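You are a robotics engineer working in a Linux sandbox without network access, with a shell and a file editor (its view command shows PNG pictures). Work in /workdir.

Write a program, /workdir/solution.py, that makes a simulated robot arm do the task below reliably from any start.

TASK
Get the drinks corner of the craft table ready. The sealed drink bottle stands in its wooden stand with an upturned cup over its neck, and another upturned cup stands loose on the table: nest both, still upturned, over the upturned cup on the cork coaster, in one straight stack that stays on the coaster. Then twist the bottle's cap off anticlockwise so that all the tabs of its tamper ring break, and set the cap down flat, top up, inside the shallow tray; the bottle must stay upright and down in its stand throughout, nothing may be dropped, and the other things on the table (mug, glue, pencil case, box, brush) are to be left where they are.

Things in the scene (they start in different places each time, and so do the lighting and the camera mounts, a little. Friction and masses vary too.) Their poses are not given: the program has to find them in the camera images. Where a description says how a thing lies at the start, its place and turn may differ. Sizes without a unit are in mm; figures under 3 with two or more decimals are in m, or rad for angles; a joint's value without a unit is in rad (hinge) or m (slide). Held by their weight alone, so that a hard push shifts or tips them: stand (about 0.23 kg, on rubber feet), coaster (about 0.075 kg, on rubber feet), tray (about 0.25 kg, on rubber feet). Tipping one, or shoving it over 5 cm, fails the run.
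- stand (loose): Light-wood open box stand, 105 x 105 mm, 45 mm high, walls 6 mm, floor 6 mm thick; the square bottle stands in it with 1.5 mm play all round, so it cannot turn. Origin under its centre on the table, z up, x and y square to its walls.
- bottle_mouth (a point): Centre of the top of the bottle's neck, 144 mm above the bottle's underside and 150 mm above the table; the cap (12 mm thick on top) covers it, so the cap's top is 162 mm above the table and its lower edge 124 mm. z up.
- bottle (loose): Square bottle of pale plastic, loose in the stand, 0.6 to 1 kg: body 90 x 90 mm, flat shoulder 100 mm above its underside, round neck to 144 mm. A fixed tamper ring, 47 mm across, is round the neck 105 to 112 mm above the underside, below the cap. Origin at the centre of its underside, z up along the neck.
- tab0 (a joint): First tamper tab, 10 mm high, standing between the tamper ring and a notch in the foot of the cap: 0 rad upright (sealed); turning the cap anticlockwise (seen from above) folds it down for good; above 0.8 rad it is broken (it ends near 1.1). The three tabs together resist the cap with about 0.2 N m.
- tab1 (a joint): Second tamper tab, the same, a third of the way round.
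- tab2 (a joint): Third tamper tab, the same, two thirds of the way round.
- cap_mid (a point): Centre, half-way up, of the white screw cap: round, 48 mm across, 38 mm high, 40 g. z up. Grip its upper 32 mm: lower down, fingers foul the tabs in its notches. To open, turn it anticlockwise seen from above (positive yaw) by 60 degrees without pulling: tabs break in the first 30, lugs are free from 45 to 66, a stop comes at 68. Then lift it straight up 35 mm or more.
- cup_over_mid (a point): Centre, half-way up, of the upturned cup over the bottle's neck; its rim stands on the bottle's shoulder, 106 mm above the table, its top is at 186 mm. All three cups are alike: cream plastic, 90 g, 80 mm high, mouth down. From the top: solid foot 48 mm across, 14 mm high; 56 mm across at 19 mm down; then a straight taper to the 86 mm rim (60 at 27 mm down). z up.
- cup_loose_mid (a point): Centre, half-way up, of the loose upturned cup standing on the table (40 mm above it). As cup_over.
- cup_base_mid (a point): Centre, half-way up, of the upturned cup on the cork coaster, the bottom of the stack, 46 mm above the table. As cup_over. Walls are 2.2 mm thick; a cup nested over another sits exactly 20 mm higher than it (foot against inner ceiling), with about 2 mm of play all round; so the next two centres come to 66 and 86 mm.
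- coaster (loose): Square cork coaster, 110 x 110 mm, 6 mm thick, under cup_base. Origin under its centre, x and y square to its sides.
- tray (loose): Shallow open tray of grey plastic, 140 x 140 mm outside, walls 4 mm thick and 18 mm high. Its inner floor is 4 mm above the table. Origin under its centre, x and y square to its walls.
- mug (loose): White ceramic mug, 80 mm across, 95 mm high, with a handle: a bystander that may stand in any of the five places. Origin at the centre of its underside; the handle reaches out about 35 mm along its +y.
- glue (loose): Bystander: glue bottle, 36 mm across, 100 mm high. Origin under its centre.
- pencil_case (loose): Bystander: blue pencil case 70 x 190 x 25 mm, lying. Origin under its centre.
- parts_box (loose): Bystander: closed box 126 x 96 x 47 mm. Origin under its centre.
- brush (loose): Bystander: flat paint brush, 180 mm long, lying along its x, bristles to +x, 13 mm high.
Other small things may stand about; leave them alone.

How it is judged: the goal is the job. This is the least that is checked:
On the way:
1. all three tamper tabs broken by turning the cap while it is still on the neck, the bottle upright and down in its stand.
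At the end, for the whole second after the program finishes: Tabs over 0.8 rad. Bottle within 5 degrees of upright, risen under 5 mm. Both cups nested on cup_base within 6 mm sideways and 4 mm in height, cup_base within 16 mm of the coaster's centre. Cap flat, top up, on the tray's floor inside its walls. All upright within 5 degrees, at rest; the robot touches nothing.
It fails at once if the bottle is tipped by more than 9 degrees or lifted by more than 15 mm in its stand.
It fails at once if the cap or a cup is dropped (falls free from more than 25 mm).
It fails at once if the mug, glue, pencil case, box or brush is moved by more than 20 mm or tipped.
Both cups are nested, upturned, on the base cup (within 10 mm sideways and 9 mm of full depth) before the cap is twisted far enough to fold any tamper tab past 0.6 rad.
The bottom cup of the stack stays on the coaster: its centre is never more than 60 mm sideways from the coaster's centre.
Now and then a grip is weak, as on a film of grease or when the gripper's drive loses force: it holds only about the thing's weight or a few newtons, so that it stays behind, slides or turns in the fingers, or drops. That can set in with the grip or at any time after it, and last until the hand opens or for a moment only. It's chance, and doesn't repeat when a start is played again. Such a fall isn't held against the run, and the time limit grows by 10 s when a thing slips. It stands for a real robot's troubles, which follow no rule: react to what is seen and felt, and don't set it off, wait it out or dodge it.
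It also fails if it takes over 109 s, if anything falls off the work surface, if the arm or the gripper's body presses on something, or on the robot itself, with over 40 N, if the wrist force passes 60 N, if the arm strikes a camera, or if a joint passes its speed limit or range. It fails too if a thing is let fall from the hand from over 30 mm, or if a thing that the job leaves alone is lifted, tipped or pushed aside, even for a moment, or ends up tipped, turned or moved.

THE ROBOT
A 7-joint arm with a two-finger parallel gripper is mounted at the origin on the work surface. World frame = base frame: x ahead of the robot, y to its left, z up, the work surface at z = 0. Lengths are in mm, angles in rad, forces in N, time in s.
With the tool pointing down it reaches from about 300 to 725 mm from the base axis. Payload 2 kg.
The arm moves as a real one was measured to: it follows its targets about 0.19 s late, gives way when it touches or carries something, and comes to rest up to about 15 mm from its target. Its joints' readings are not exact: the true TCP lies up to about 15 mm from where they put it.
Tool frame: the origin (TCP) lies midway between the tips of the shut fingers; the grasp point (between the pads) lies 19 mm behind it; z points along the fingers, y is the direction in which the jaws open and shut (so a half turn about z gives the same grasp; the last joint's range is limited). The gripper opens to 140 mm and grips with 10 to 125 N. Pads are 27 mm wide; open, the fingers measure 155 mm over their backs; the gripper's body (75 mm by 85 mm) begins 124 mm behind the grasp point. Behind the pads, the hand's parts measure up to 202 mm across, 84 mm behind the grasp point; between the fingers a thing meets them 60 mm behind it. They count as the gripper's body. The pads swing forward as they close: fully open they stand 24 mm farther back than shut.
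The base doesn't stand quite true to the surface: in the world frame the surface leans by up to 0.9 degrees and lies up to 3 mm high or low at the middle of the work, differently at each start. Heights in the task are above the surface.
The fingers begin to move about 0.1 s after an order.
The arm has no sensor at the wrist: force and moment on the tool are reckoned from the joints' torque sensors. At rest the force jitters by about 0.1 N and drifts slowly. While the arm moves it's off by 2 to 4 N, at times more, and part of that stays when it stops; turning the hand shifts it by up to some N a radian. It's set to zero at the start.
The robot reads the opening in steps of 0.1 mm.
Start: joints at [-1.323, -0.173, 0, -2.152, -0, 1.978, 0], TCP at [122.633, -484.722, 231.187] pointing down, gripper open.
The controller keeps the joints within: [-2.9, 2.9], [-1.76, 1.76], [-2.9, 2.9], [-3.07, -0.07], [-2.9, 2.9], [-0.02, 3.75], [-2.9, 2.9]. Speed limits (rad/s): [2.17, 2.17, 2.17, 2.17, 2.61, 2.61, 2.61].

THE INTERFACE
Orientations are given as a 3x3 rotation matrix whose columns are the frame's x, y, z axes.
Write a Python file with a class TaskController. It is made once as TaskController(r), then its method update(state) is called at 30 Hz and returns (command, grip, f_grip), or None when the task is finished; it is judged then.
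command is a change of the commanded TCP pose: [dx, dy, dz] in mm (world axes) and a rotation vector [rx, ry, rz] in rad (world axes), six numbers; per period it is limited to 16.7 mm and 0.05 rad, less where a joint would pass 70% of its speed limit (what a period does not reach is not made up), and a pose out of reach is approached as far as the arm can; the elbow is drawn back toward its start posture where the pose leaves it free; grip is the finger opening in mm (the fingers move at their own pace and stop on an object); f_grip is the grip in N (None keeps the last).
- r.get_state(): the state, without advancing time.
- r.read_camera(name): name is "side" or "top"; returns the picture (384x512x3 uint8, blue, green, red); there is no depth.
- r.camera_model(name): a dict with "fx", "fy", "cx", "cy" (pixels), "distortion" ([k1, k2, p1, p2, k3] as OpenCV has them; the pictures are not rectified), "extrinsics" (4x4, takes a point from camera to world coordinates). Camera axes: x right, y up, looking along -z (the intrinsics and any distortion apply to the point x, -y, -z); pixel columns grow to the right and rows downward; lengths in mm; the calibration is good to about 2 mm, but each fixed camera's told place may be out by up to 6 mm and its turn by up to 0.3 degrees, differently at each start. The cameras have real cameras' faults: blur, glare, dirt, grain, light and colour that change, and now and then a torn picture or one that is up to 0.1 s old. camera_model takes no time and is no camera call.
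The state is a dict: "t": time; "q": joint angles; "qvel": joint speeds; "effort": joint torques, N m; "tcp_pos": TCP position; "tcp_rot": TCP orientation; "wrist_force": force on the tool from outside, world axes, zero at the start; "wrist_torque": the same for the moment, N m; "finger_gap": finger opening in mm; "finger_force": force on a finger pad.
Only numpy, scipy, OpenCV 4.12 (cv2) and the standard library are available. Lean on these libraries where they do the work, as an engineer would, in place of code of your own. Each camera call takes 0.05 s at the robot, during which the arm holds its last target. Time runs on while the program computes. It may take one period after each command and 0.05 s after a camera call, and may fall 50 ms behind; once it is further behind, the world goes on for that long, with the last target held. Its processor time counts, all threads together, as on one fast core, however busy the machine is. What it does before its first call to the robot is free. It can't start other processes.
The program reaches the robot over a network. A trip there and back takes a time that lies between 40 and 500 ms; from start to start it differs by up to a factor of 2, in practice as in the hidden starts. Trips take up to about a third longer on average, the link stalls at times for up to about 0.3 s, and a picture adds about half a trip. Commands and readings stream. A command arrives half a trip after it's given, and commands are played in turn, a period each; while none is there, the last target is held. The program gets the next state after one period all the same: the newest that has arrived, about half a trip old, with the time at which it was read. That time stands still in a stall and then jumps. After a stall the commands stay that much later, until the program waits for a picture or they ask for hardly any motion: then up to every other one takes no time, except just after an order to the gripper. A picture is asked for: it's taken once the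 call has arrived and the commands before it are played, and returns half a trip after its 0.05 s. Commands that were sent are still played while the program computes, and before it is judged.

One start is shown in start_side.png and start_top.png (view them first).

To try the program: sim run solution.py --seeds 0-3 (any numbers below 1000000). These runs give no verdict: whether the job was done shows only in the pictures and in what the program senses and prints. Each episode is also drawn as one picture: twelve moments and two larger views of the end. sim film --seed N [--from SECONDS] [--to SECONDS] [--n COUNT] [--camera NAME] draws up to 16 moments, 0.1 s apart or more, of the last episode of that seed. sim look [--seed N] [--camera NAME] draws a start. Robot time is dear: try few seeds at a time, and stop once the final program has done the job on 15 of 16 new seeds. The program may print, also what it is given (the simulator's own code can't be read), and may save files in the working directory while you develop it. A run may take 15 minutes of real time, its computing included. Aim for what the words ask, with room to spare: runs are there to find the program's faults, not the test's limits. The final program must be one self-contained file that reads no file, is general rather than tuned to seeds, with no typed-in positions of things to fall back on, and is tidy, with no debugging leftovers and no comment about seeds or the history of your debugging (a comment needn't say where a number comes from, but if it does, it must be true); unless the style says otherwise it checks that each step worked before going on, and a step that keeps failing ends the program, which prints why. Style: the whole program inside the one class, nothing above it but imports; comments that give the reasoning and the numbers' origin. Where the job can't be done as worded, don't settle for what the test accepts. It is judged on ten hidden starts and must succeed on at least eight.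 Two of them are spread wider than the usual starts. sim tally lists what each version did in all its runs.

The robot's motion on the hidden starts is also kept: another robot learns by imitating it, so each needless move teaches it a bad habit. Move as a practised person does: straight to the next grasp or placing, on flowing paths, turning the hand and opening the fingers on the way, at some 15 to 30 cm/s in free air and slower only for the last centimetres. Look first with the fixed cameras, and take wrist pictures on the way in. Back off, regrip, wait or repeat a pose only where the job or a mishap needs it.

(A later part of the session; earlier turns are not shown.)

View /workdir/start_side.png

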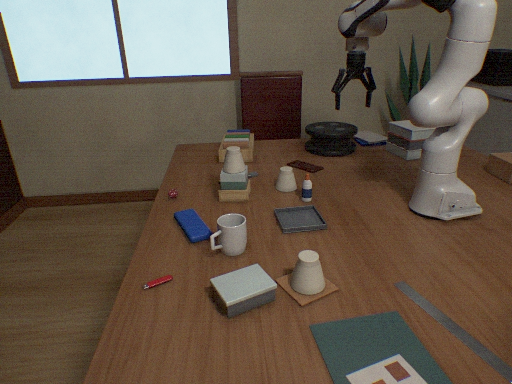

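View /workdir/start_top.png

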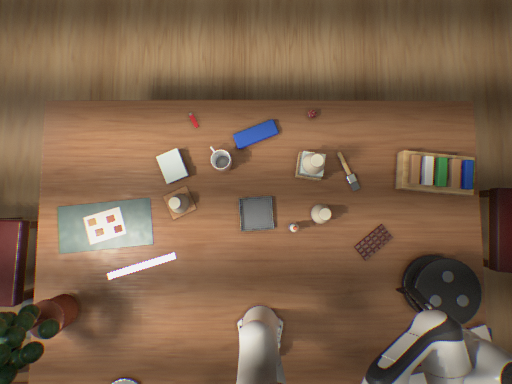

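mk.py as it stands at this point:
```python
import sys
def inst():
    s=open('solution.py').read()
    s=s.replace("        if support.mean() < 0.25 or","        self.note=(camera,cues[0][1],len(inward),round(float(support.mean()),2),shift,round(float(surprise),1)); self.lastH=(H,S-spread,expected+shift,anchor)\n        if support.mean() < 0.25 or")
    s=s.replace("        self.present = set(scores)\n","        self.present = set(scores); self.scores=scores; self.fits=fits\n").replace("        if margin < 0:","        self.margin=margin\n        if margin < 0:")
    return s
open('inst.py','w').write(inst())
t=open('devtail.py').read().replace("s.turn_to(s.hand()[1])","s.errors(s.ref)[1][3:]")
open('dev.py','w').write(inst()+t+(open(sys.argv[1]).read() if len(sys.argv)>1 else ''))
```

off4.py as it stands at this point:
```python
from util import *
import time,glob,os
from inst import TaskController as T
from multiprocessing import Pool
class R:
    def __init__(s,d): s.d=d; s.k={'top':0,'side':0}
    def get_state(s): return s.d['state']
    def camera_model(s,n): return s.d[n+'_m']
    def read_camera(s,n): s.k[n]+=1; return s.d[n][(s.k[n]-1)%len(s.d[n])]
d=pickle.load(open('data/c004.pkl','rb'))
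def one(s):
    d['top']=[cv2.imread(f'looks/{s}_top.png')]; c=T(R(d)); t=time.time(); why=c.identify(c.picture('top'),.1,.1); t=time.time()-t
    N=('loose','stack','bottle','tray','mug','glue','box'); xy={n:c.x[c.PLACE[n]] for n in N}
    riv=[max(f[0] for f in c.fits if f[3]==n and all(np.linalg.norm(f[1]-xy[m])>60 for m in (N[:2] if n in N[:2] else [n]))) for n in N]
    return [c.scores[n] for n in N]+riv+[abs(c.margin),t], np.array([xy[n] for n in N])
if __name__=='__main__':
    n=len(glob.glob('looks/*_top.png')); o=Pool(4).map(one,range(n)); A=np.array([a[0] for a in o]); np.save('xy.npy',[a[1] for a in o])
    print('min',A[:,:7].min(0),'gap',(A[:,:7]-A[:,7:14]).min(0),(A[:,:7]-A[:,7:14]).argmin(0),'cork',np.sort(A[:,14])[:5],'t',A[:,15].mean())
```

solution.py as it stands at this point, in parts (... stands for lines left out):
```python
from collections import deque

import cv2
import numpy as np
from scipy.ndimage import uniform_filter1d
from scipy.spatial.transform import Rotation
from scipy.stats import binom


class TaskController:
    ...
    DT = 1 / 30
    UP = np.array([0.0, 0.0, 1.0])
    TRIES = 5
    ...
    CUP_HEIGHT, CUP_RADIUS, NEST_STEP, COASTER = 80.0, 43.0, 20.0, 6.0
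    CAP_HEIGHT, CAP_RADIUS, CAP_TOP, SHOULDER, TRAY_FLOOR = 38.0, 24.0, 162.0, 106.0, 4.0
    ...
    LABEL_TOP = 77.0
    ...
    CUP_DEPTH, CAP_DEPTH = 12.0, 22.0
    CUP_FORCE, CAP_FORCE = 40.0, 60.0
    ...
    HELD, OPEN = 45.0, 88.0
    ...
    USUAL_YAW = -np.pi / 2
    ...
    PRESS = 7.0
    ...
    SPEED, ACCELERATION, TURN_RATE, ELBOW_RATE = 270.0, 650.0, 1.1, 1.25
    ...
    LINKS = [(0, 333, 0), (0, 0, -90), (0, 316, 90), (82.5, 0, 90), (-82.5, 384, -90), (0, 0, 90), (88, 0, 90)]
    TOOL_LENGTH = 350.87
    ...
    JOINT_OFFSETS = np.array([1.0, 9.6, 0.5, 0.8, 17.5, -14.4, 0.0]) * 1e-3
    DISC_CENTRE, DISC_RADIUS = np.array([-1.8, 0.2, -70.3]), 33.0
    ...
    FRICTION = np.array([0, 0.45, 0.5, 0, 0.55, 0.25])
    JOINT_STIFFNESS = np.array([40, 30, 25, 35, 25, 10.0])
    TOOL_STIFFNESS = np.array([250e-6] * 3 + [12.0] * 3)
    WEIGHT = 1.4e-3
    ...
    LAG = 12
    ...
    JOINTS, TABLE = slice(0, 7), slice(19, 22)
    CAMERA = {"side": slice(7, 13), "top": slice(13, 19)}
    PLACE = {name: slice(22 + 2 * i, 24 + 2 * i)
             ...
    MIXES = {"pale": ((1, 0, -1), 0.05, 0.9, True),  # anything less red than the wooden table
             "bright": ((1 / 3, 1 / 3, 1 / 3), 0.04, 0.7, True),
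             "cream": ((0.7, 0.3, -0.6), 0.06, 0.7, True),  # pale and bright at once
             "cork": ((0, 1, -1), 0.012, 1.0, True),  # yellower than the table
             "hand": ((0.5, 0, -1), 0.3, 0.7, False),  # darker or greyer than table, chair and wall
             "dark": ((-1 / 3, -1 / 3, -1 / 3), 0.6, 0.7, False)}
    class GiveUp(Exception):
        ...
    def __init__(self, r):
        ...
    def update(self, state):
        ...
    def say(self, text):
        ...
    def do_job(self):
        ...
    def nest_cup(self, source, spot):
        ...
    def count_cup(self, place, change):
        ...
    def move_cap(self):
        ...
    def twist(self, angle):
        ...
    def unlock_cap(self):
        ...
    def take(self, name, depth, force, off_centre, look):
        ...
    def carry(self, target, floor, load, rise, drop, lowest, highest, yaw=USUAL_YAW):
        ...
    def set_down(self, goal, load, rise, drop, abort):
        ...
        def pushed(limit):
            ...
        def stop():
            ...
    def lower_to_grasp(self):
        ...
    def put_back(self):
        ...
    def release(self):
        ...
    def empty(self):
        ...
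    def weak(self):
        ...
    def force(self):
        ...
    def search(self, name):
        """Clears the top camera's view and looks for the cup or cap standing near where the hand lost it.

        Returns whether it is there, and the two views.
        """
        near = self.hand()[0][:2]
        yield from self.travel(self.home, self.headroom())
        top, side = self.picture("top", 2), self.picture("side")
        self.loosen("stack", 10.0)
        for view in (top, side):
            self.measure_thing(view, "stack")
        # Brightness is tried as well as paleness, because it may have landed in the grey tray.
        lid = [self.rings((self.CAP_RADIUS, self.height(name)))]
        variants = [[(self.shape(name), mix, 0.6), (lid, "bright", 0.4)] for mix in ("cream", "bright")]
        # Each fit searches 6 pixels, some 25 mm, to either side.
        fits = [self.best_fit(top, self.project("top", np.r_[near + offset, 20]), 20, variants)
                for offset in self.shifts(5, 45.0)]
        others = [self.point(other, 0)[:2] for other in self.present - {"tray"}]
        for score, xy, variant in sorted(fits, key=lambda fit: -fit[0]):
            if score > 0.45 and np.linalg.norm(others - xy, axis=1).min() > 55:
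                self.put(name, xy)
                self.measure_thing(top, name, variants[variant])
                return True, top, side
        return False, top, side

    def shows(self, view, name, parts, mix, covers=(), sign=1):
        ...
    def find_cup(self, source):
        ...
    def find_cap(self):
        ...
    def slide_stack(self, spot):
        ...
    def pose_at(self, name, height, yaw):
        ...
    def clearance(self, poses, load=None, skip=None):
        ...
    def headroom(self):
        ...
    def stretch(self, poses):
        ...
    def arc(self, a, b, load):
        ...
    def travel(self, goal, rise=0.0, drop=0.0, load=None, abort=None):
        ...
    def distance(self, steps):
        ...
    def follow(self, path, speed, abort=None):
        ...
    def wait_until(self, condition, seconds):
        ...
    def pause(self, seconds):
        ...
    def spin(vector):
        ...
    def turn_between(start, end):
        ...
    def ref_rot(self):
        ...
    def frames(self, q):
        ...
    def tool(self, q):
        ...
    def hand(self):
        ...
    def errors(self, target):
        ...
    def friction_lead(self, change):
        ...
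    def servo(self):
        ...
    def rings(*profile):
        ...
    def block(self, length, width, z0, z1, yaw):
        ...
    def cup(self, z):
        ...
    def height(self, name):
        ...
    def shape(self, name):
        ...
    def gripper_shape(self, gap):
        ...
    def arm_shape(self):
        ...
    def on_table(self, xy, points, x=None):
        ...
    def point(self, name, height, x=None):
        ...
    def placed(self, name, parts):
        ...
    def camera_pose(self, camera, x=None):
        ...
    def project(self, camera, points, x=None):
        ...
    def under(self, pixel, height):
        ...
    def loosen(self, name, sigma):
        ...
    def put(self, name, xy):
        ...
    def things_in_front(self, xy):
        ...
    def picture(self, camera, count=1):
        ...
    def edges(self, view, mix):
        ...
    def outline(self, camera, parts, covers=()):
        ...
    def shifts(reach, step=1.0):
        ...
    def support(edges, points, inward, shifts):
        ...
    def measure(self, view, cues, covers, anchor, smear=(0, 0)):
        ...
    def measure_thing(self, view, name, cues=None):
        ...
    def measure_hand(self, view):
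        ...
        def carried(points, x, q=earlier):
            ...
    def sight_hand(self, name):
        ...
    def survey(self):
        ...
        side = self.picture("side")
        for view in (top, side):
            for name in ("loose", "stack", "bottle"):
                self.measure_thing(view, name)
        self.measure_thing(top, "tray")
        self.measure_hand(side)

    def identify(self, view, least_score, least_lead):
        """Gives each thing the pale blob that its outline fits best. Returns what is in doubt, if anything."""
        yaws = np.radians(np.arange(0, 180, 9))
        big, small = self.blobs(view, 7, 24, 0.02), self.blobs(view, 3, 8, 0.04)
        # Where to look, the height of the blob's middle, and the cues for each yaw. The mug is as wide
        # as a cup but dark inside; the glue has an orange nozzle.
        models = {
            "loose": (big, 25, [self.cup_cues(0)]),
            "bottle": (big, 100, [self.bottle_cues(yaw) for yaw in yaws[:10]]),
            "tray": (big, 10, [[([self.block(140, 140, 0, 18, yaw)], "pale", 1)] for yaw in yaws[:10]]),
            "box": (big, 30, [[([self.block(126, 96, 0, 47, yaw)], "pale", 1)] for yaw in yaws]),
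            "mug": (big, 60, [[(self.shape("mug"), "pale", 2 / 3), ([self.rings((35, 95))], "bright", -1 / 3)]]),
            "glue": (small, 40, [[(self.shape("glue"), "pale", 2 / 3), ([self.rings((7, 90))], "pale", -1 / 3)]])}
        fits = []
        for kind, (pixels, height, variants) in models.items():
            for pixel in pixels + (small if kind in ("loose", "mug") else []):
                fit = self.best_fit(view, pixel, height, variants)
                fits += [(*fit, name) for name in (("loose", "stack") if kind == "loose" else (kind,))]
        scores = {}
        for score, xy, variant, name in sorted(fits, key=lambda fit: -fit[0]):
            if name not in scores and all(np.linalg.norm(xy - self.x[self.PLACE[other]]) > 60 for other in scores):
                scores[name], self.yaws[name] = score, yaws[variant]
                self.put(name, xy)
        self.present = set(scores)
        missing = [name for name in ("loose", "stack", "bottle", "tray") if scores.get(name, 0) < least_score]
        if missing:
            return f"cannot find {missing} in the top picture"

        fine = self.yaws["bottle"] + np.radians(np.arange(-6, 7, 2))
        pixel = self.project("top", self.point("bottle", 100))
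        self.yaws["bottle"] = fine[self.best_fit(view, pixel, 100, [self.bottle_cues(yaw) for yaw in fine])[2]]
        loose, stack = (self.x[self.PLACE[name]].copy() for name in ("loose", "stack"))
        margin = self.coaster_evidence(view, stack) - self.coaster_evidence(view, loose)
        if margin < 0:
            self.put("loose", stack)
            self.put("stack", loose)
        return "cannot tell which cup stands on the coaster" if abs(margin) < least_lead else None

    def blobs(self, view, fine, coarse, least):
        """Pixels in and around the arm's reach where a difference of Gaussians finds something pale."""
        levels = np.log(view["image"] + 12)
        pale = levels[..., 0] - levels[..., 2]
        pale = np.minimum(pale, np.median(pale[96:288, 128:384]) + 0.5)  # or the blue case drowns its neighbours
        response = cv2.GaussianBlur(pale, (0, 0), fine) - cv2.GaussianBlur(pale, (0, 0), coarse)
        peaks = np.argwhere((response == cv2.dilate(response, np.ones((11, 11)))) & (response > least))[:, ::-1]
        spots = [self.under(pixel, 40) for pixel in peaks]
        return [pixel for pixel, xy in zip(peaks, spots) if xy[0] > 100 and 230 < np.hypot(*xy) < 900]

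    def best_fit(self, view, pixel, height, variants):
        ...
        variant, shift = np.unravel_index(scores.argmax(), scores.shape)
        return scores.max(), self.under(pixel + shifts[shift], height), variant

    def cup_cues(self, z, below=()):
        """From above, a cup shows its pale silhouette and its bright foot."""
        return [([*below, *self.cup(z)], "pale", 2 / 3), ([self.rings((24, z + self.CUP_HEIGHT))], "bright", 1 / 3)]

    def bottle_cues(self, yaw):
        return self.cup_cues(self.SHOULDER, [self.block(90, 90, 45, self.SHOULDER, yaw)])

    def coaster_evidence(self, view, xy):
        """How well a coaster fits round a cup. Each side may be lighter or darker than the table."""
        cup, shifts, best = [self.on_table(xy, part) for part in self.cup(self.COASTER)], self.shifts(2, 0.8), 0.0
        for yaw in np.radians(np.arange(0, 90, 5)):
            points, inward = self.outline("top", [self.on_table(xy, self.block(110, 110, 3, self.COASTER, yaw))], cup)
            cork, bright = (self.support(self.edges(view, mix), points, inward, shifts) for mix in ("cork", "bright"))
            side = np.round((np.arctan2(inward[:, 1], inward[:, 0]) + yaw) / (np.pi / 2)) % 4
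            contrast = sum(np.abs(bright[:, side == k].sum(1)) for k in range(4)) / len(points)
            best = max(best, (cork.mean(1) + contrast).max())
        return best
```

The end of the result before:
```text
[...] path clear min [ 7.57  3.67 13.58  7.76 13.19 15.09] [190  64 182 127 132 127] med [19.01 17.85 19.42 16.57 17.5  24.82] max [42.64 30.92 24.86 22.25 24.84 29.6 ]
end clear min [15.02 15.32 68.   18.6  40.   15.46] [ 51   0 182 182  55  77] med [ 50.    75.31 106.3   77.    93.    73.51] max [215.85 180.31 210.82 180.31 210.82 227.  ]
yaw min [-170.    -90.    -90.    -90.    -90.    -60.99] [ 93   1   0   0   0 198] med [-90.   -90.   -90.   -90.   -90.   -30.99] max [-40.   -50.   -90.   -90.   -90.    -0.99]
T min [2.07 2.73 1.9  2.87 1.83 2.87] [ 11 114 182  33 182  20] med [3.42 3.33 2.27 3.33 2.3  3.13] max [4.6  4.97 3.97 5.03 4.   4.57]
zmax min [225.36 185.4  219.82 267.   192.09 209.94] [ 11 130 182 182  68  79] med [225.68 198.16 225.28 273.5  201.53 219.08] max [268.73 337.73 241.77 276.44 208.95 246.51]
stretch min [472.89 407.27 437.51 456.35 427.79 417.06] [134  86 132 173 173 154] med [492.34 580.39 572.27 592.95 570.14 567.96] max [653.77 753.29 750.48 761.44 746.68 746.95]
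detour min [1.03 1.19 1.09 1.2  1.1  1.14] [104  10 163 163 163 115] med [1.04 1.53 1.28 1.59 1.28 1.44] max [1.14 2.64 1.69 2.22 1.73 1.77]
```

```bash
cd /workdir; cat > worst.py <<'E'
from off4 import *
import sys
n=len(glob.glob('looks/*_top.png')); o=Pool(4).map(one,range(n)); A=np.array([a[0] for a in o])
bad=np.minimum(A[:,:4].min(1)-.1,np.minimum(A[:,14]+.2,A[:,4])); K=[int(a) for a in sys.argv[1:]] or np.argsort(bad)[:12]; ims=[]
for s in K:
    print(s,A[s,:7],A[s,7:14],A[s,14]); im=cv2.resize(cv2.imread(f'looks/{s}_top.png'),None,fx=2,fy=2,interpolation=cv2.INTER_CUBIC)
    for nm,p in zip('LCBTMGX',o[s][1]): cv2.putText(im,nm,tuple((proj(d['top_m'],[*p,30])[0]*2+[18,-14]).astype(int)),0,.6,(0,200,0),2)
    im=im[170:590,210:810].copy(); cv2.putText(im,str(s),(5,20),0,.7,(255,0,0),2); ims.append(im)
cv2.imwrite('m.png',grid(ims,3))
E
OMP_NUM_THREADS=1 python3 worst.py
```

View /workdir/m.png

```text
193 [0.59 0.58 0.23 0.7  0.42 0.6  0.59] [0.38 0.38 0.39 0.37 0.33 0.32 0.5 ] 0.820439984403944
151 [0.61 0.52 0.27 0.67 0.41 0.54 0.57] [0.41 0.41 0.44 0.36 0.34 0.33 0.51] 0.25389235503056895
115 [0.52 0.5  0.27 0.69 0.47 0.58 0.52] [0.39 0.39 0.4  0.46 0.3  0.36 0.52] 0.08024188855630188
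170 [0.57 0.53 0.28 0.65 0.33 0.44 0.47] [0.42 0.42 0.33 0.41 0.29 0.29 0.46] 0.08036569155103074
185 [0.57 0.57 0.29 0.67 0.53 0.59 0.6 ] [0.42 0.42 0.46 0.46 0.3  0.35 0.41] 0.8429476412189085
88 [0.61 0.57 0.3  0.61 0.5  0.61 0.59] [0.44 0.44 0.38 0.5  0.37 0.34 0.48] 0.5691761970593118
127 [0.63 0.61 0.31 0.7  0.46 0.38 0.67] [0.45 0.45 0.5  0.38 0.3  0.33 0.49] 0.620960183740147
158 [0.39 0.36 0.55 0.53 0.48 0.55 0.42] [0.4  0.4  0.33 0.35 0.29 0.32 0.51] 0.1878746430526924
164 [0.61 0.56 0.37 0.69 0.44 0.61 0.54] [0.45 0.45 0.42 0.4  0.28 0.37 0.5 ] 0.7281287803372283
76 [0.52 0.5  0.37 0.63 0.39 0.52 0.47] [0.42 0.42 0.39 0.42 0.29 0.36 0.46] 0.11081650890488393
156 [0.53 0.43 0.59 0.56 0.3  0.43 0.58] [0.43 0.43 0.32 0.41 0.39 0.35 0.47] 0.36254551590721196
168 [0.6  0.6  0.45 0.64 0.44 0.5  0.71] [0.43 0.43 0.41 0.39 0.27 0.37 0.51] 0.7740842841689859
```

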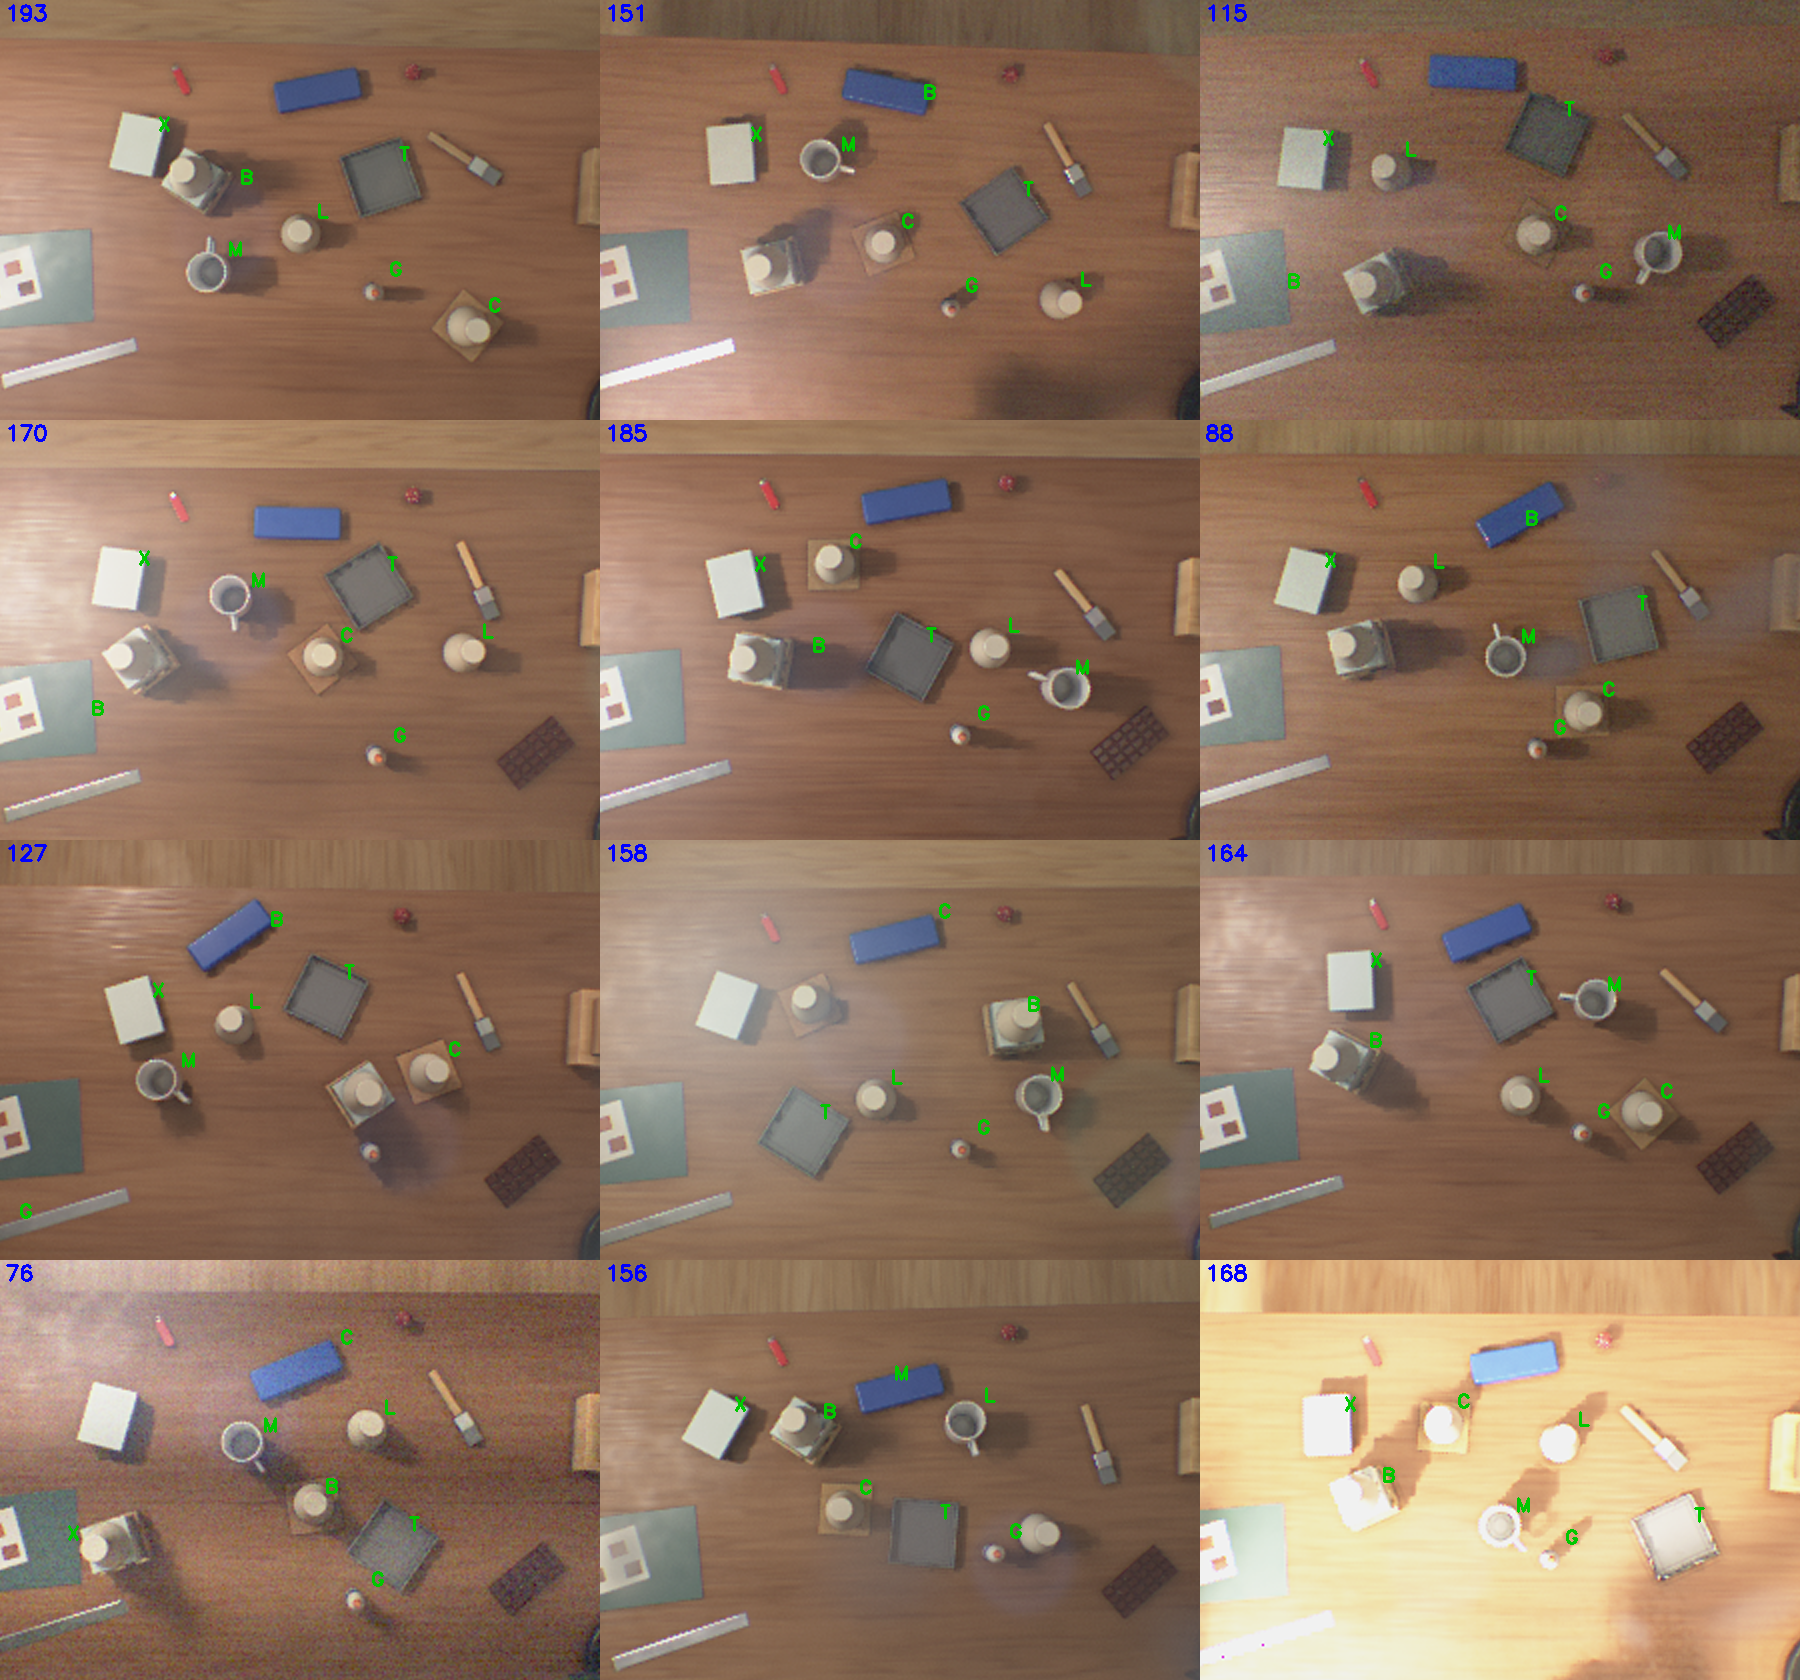

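```bash
cd /workdir; python3 - <<'E'
s=open('solution.py').read()
def R(a,b):
    global s
    assert s.count(a)==1,a
    s=s.replace(a,b)
a=s.index("    def identify(self"); b=s.index("        scores = {}\n")
s=s[:a]+'''    def identify(self, view, least_score, least_lead):
        """Gives each thing the free place where its outline fits best. Returns what is in doubt, if anything."""
        yaws = np.radians(np.arange(0, 180, 9))
        # The cues for each yaw. The mug is as wide as a cup but dark inside; the glue has an orange nozzle.
        models = {
            "loose": [self.cup_cues(0)],
            "bottle": [self.bottle_cues(yaw) for yaw in yaws[:10]],
            "tray": [[([self.block(140, 140, 0, 18, yaw)], "pale", 1)] for yaw in yaws[:10]],
            "box": [[([self.block(126, 96, 20, 47, yaw)], "cream", 1)] for yaw in yaws],
            "mug": [[(self.shape("mug"), "cream", 0.6), ([self.rings((35, 95))], "bright", -0.4)]],
            "glue": [[(self.shape("glue"), "cream", 0.6), ([self.rings((7, 90))], "pale", -0.4)]]}
        fits = []
        for kind, variants in models.items():
            for xy in self.likely_places(view, variants):
                fit = self.best_fit(view, xy, variants)
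                fits += [(*fit, name) for name in (("loose", "stack") if kind == "loose" else (kind,))]
'''+s[b:]
R('''        pixel = self.project("top", self.point("bottle", 100))
        self.yaws["bottle"] = fine[self.best_fit(view, pixel, 100, [self.bottle_cues(yaw) for yaw in fine])[2]]
''','''        variants = [self.bottle_cues(yaw) for yaw in fine]
        self.yaws["bottle"] = fine[self.best_fit(view, self.x[self.PLACE["bottle"]], variants)[2]]
''')
a=s.index("    def blobs(self"); b=s.index("    def bottle_cues(")
s=s[:a]+'''    def likely_places(self, view, variants):
        """The spots within the arm's reach where a thing's outlines answer most strongly in the top picture.

        Each cue is swept over the picture as it would look from straight above, which is near enough
        everywhere to pick the spots that deserve a proper fit.
        """
        nadir, places = self.lens["top"]["at"][:2], []
        # The last cue is the same for every yaw, if there are several.
        for cues in [[cues[0] for cues in variants]] + [[cue] for cue in variants[0][1:] if cue[1] == "bright"][-1:]:
            height, response = np.vstack(cues[0][0])[:, 2].mean(), -np.inf
            middle = self.project("top", np.r_[nadir, height])
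            for parts, mix, weight in cues:
                points, inward = self.outline("top", [self.on_table(nadir, part) for part in parts])
                cells = np.round(points - middle).astype(int)
                reach = np.abs(cells).max()
                kernel = np.zeros((2 * reach + 1, 2 * reach + 1, 2), np.float32)
                np.add.at(kernel, (cells[:, 1] + reach, cells[:, 0] + reach), weight * inward / len(points))
                edges = self.edges(view, mix)
                response = np.maximum(response, sum(cv2.filter2D(edges[..., k], -1, kernel[..., k]) for k in (0, 1)))
            rows, columns = np.nonzero((response == cv2.dilate(response, np.ones((13, 13)))) & (response > 0))
            spots = (self.under((columns[k], rows[k]), height) for k in np.argsort(-response[rows, columns]))
            places += islice((xy for xy in spots if xy[0] > 100 and 230 < np.hypot(*xy) < 900), 12 if len(variants) == 1 else 5)
        return places

    def best_fit(self, view, xy, variants, reach=4):
        """Score, place and index of the variant (a list of weighted cues) that fits best within reach pixels."""
        shifts = self.shifts(reach)
        scores = np.zeros((len(variants), len(shifts)))
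        for row, cues in zip(scores, variants):
            for parts, mix, weight in cues:
                line = self.outline("top", [self.on_table(xy, part) for part in parts])
                row += weight * self.support(self.edges(view, mix), *line, shifts).mean(1)
        variant, shift = np.unravel_index(scores.argmax(), scores.shape)
        return scores.max(), self.under(self.project("top", np.r_[xy, 50]) + shifts[shift], 50), variant

    def cup_cues(self, z, below=()):
        """From above, a cup shows its silhouette and its bright foot."""
        silhouette = [*below, *self.cup(z)]
        return [(silhouette, m, w) for m, w in self.W] + [([self.rings((24, z + self.CUP_HEIGHT))], "bright", 0.35)]

    W = [("cream", 0.65)]

'''+s[b:]
R("from collections import deque\n","from collections import deque\nfrom itertools import islice\n")
R('''self.best_fit(top, self.project("top", np.r_[near + offset, 20]), 20, variants)
                for offset in self.shifts(5, 45.0)]''','''self.best_fit(top, near + offset, variants, 6) for offset in self.shifts(5, 45.0)]''')
open('solution.py','w').write(s)
E
python3 mk.py; cat > off5.py <<'E'
from off4 import *
import off4,sys
n=len(glob.glob('looks/*_top.png'))
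for W in eval(sys.argv[1]):
    T.W=W; o=Pool(4).map(one,range(n)); A=np.array([a[0] for a in o]); G=A[:,:7]-A[:,7:14]
    print(W,'\n min',A[:,:7].min(0),A[:,:7].argmin(0),'\n gap',G.min(0),G.argmin(0),'p3',np.percentile(G,3,axis=0),'\n cork',np.sort(A[:,14])[:5],np.argsort(A[:,14])[:5],'t',A[:,15].mean())
E
OMP_NUM_THREADS=1 python3 off5.py "[[('cream',.65)],[('pale',.65)],[('pale',.4),('bright',.25)],[('cream',.45),('bright',.2)]]"
```

```text
[('cream', 0.65)] 
 min [0.47 0.46 0.41 0.53 0.35 0.32 0.34] [158  39 168 158 168 152 182] 
 gap [ 0.08  0.   -0.07  0.11  0.08  0.02 -0.1 ] [160  39 199  88  34 120 182] p3 [0.14 0.07 0.06 0.16 0.1  0.17 0.09] 
 cork [0.09 0.1  0.11 0.18 0.19] [170 115 158 122 194] t 0.6071692407131195
[('pale', 0.65)] 
 min [0.45 0.37 0.3  0.53 0.35 0.32 0.34] [158 158 151 158 168 152 182] 
 gap [ 0.07  0.   -0.08  0.11  0.08  0.02 -0.1 ] [160 156 199  88  34 120 182] p3 [0.12 0.08 0.01 0.16 0.1  0.17 0.09] 
 cork [0.05 0.06 0.08 0.13 0.24] [115 158 170  76 151] t 0.6100132966041565
[('pale', 0.4), ('bright', 0.25)] 
 min [0.45 0.43 0.31 0.53 0.35 0.32 0.34] [158 158 151 158 168 152 182] 
 gap [ 0.09  0.01 -0.13  0.11  0.08  0.02 -0.1 ] [160  39 199  88  34 120 182] p3 [ 0.16  0.08 -0.    0.16  0.1   0.17  0.09] 
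 cork [0.05 0.09 0.13 0.18 0.19] [115 170 158 122 194] t 0.6495818972587586
[('cream', 0.45), ('bright', 0.2)] 
 min [0.49 0.46 0.4  0.53 0.35 0.32 0.34] [158 156 168 158 168 152 182] 
 gap [ 0.07  0.   -0.08  0.11  0.08  0.02 -0.1 ] [160 105 199  88  34 120 182] p3 [0.12 0.04 0.05 0.16 0.1  0.17 0.09] 
 cork [0.09 0.1  0.11 0.18 0.19] [170 115 158 122 194] t 0.6516790127754212
```

```bash
cd /workdir; OMP_NUM_THREADS=1 python3 worst.py 39 199 168 182 158 170 115 122 152 120 105 76
```

View /workdir/m.png

```text
39 [0.56 0.46 0.61 0.62 0.4  0.68 0.66] [0.46 0.46 0.39 0.38 0.26 0.39 0.43] 0.38970520164795097
199 [0.64 0.57 0.42 0.69 0.48 0.64 0.77] [0.46 0.46 0.49 0.45 0.26 0.34 0.64] 0.5034840664200216
168 [0.56 0.56 0.41 0.64 0.35 0.43 0.68] [0.45 0.45 0.4  0.5  0.22 0.3  0.42] 0.6786642102972379
182 [0.63 0.51 0.57 0.67 0.45 0.6  0.34] [0.42 0.42 0.41 0.35 0.26 0.3  0.43] 0.8814134474058155
158 [0.47 0.47 0.6  0.53 0.46 0.61 0.43] [0.36 0.36 0.33 0.36 0.23 0.24 0.45] 0.10870837753466767
170 [0.65 0.57 0.52 0.65 0.4  0.56 0.51] [0.36 0.36 0.34 0.41 0.22 0.24 0.35] 0.08734413737116886
115 [0.57 0.55 0.54 0.69 0.45 0.65 0.56] [0.37 0.37 0.39 0.45 0.24 0.35 0.41] 0.09895636687109677
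122 [0.66 0.56 0.64 0.71 0.38 0.64 0.62] [0.45 0.45 0.4  0.39 0.3  0.34 0.44] 0.1772310376115686
152 [0.7  0.67 0.64 0.67 0.44 0.32 0.74] [0.46 0.46 0.45 0.43 0.28 0.27 0.49] 0.685902751114521
120 [0.7  0.58 0.64 0.7  0.38 0.35 0.74] [0.43 0.43 0.44 0.41 0.26 0.32 0.45] 0.5258531172808527
105 [0.65 0.49 0.57 0.74 0.52 0.6  0.7 ] [0.44 0.44 0.45 0.45 0.26 0.25 0.47] 0.2738083053683008
76 [0.6  0.5  0.57 0.63 0.46 0.61 0.57] [0.42 0.42 0.36 0.41 0.22 0.35 0.4 ] 0.29078885629597007
```

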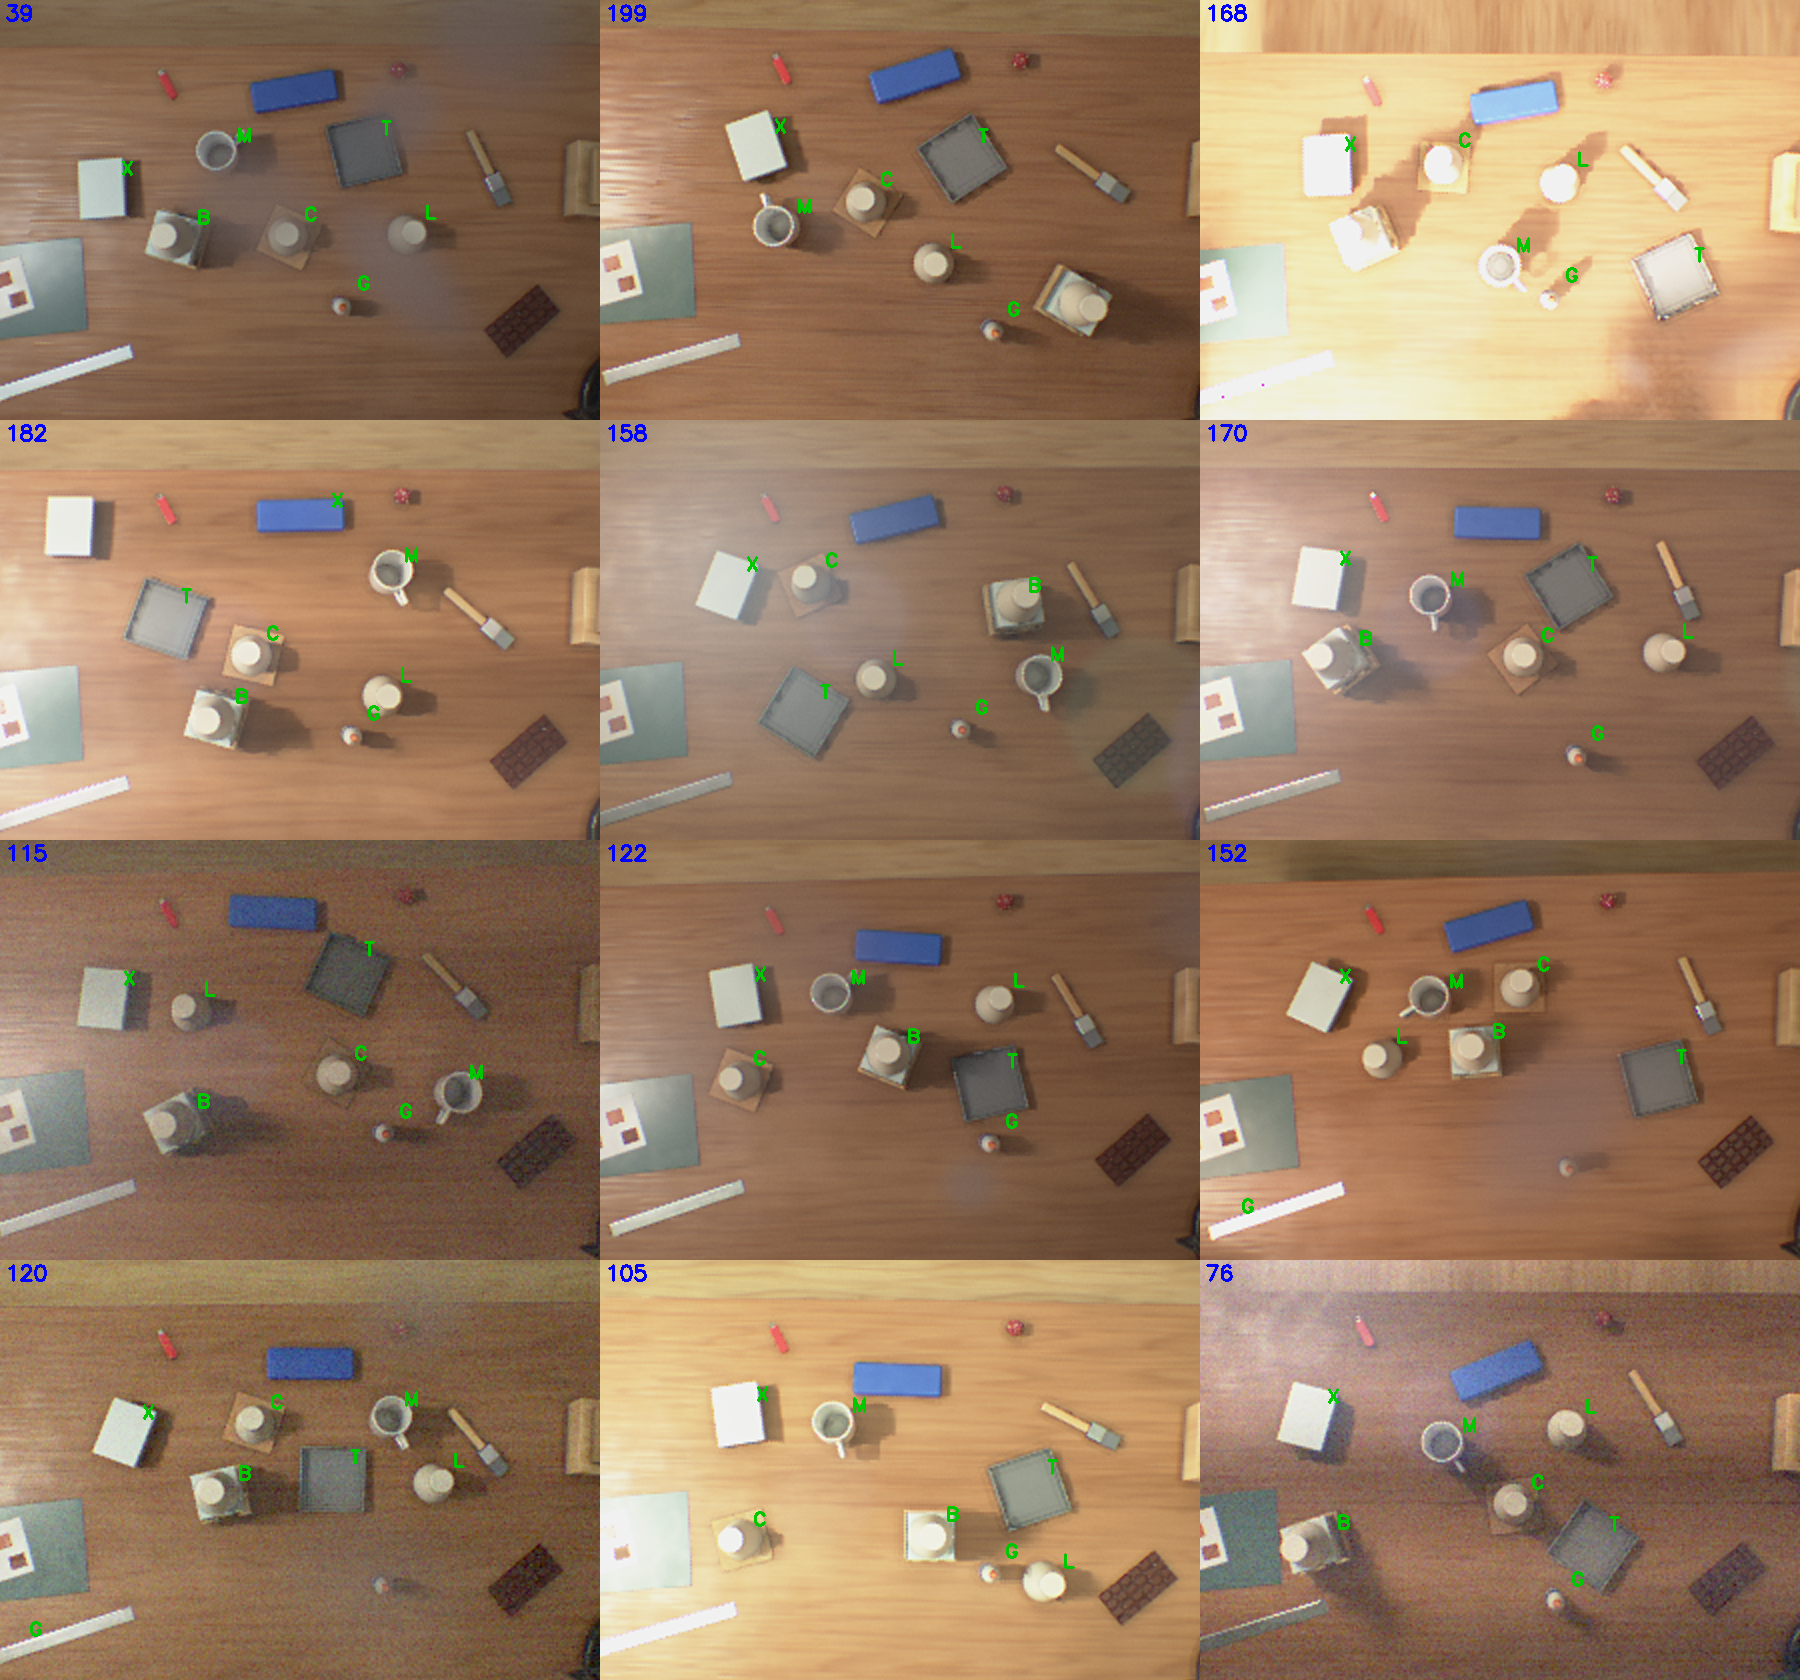

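```bash
cd /workdir; python3 - <<'E'
s=open('solution.py').read()
def R(a,b):
    global s
    assert s.count(a)==1,a
    s=s.replace(a,b)
R("12 if len(variants) == 1 else 5)","12 if len(cues) == 1 else 6)")
R("self.block(90, 90, 45, self.SHOULDER, yaw)])","self.block(90, 90, self.Z0, self.SHOULDER, yaw)])")
R('    W = [("cream", 0.65)]','    W = [("cream", 0.65)]\n    Z0 = 45\n    CE = (1, 0, 1, 0, 0)')
R('[[(self.shape("glue"), "cream", 0.6), ([self.rings((7, 90))], "pale", -0.4)]]','[[(self.shape("glue"), "pale", 0.65), ([self.rings((7, 90))], "pale", -0.35)]]')
a=s.index("            cork, bright = (self"); 
s=s[:a]+'''            cork, bright, pale = (self.support(self.edges(view, mix), points, inward, shifts) for mix in ("cork", "bright", "pale"))
            side = np.round((np.arctan2(inward[:, 1], inward[:, 0]) + yaw) / (np.pi / 2)) % 4
            per = np.array([np.abs(bright[:, side == k].mean(1)) for k in range(4) if (side == k).any()])
            terms = cork.mean(1), np.abs(cork.mean(1)), per.mean(0), np.abs(pale.mean(1)), np.sort(per, 0)[:2].mean(0)
            best = max(best, (np.array(self.CE) @ terms).max())
        return best
'''
open('solution.py','w').write(s)
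E
python3 mk.py; sed -i 's/T.W=W;/[setattr(T,k,v) for k,v in W.items()];/' off5.py
OMP_NUM_THREADS=1 python3 off5.py "[dict(Z0=45),dict(Z0=77,CE=(0,1,1,0,0)),dict(Z0=60,CE=(0,1,1,1,0)),dict(Z0=77,W=[('cream',.35),('pale',.3)],CE=(0,1,0,1,1.3)),dict(Z0=90,W=[('cream',.65)],CE=(0,1,.5,.7,.7))]"
```

```text
{'Z0': 45} 
 min [0.47 0.46 0.41 0.53 0.35 0.32 0.34] [158  39 168 158 168  72 182] 
 gap [ 0.08  0.   -0.    0.11  0.08  0.01 -0.1 ] [160  39 168  88  34 152 182] p3 [0.14 0.07 0.09 0.16 0.1  0.05 0.09] 
 cork [0.09 0.1  0.11 0.18 0.19] [170 115 158 122 194] t 0.6582076001167297
{'Z0': 77, 'CE': (0, 1, 1, 0, 0)} 
 min [0.47 0.46 0.39 0.53 0.35 0.32 0.34] [158  39 168 158 168  72 182] 
 gap [ 0.08  0.   -0.03  0.11  0.08  0.01 -0.1 ] [160  39 168  88  34 152 182] p3 [0.14 0.07 0.07 0.16 0.1  0.05 0.09] 
 cork [0.09 0.1  0.11 0.18 0.18] [170 115 158 122   3] t 0.6583919775485992
{'Z0': 60, 'CE': (0, 1, 1, 1, 0)} 
 min [0.47 0.46 0.4  0.53 0.35 0.32 0.34] [158  39 168 158 168  72 182] 
 gap [ 0.08  0.   -0.01  0.11  0.08  0.01 -0.1 ] [160  39 168  88  34 152 182] p3 [0.14 0.07 0.07 0.16 0.1  0.05 0.09] 
 cork [0.05 0.06 0.07 0.07 0.12] [170  76 158 194 115] t 0.6505532336235046
{'Z0': 77, 'W': [('cream', 0.35), ('pale', 0.3)], 'CE': (0, 1, 0, 1, 1.3)} 
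 min [0.46 0.42 0.4  0.53 0.35 0.32 0.34] [158 158 168 158 168  72 182] 
 gap [ 0.09  0.01 -0.03  0.11  0.08  0.01 -0.1 ] [160  76 168  88  34 152 182] p3 [0.15 0.1  0.07 0.16 0.1  0.05 0.09] 
 cork [0.05 0.06 0.08 0.08 0.13] [158 115  76 170 194] t 0.7182667183876038
{'Z0': 90, 'W': [('cream', 0.65)], 'CE': (0, 1, 0.5, 0.7, 0.7)} 
 min [0.47 0.46 0.37 0.53 0.35 0.32 0.34] [158  39 168 158 168  72 182] 
 gap [ 0.08  0.   -0.05  0.11  0.08  0.01 -0.1 ] [160  39 168  88  34 152 182] p3 [0.14 0.07 0.06 0.16 0.1  0.05 0.09] 
 cork [0.08 0.08 0.09 0.12 0.15] [158 115 170 194  76] t 0.6535418856143952
```

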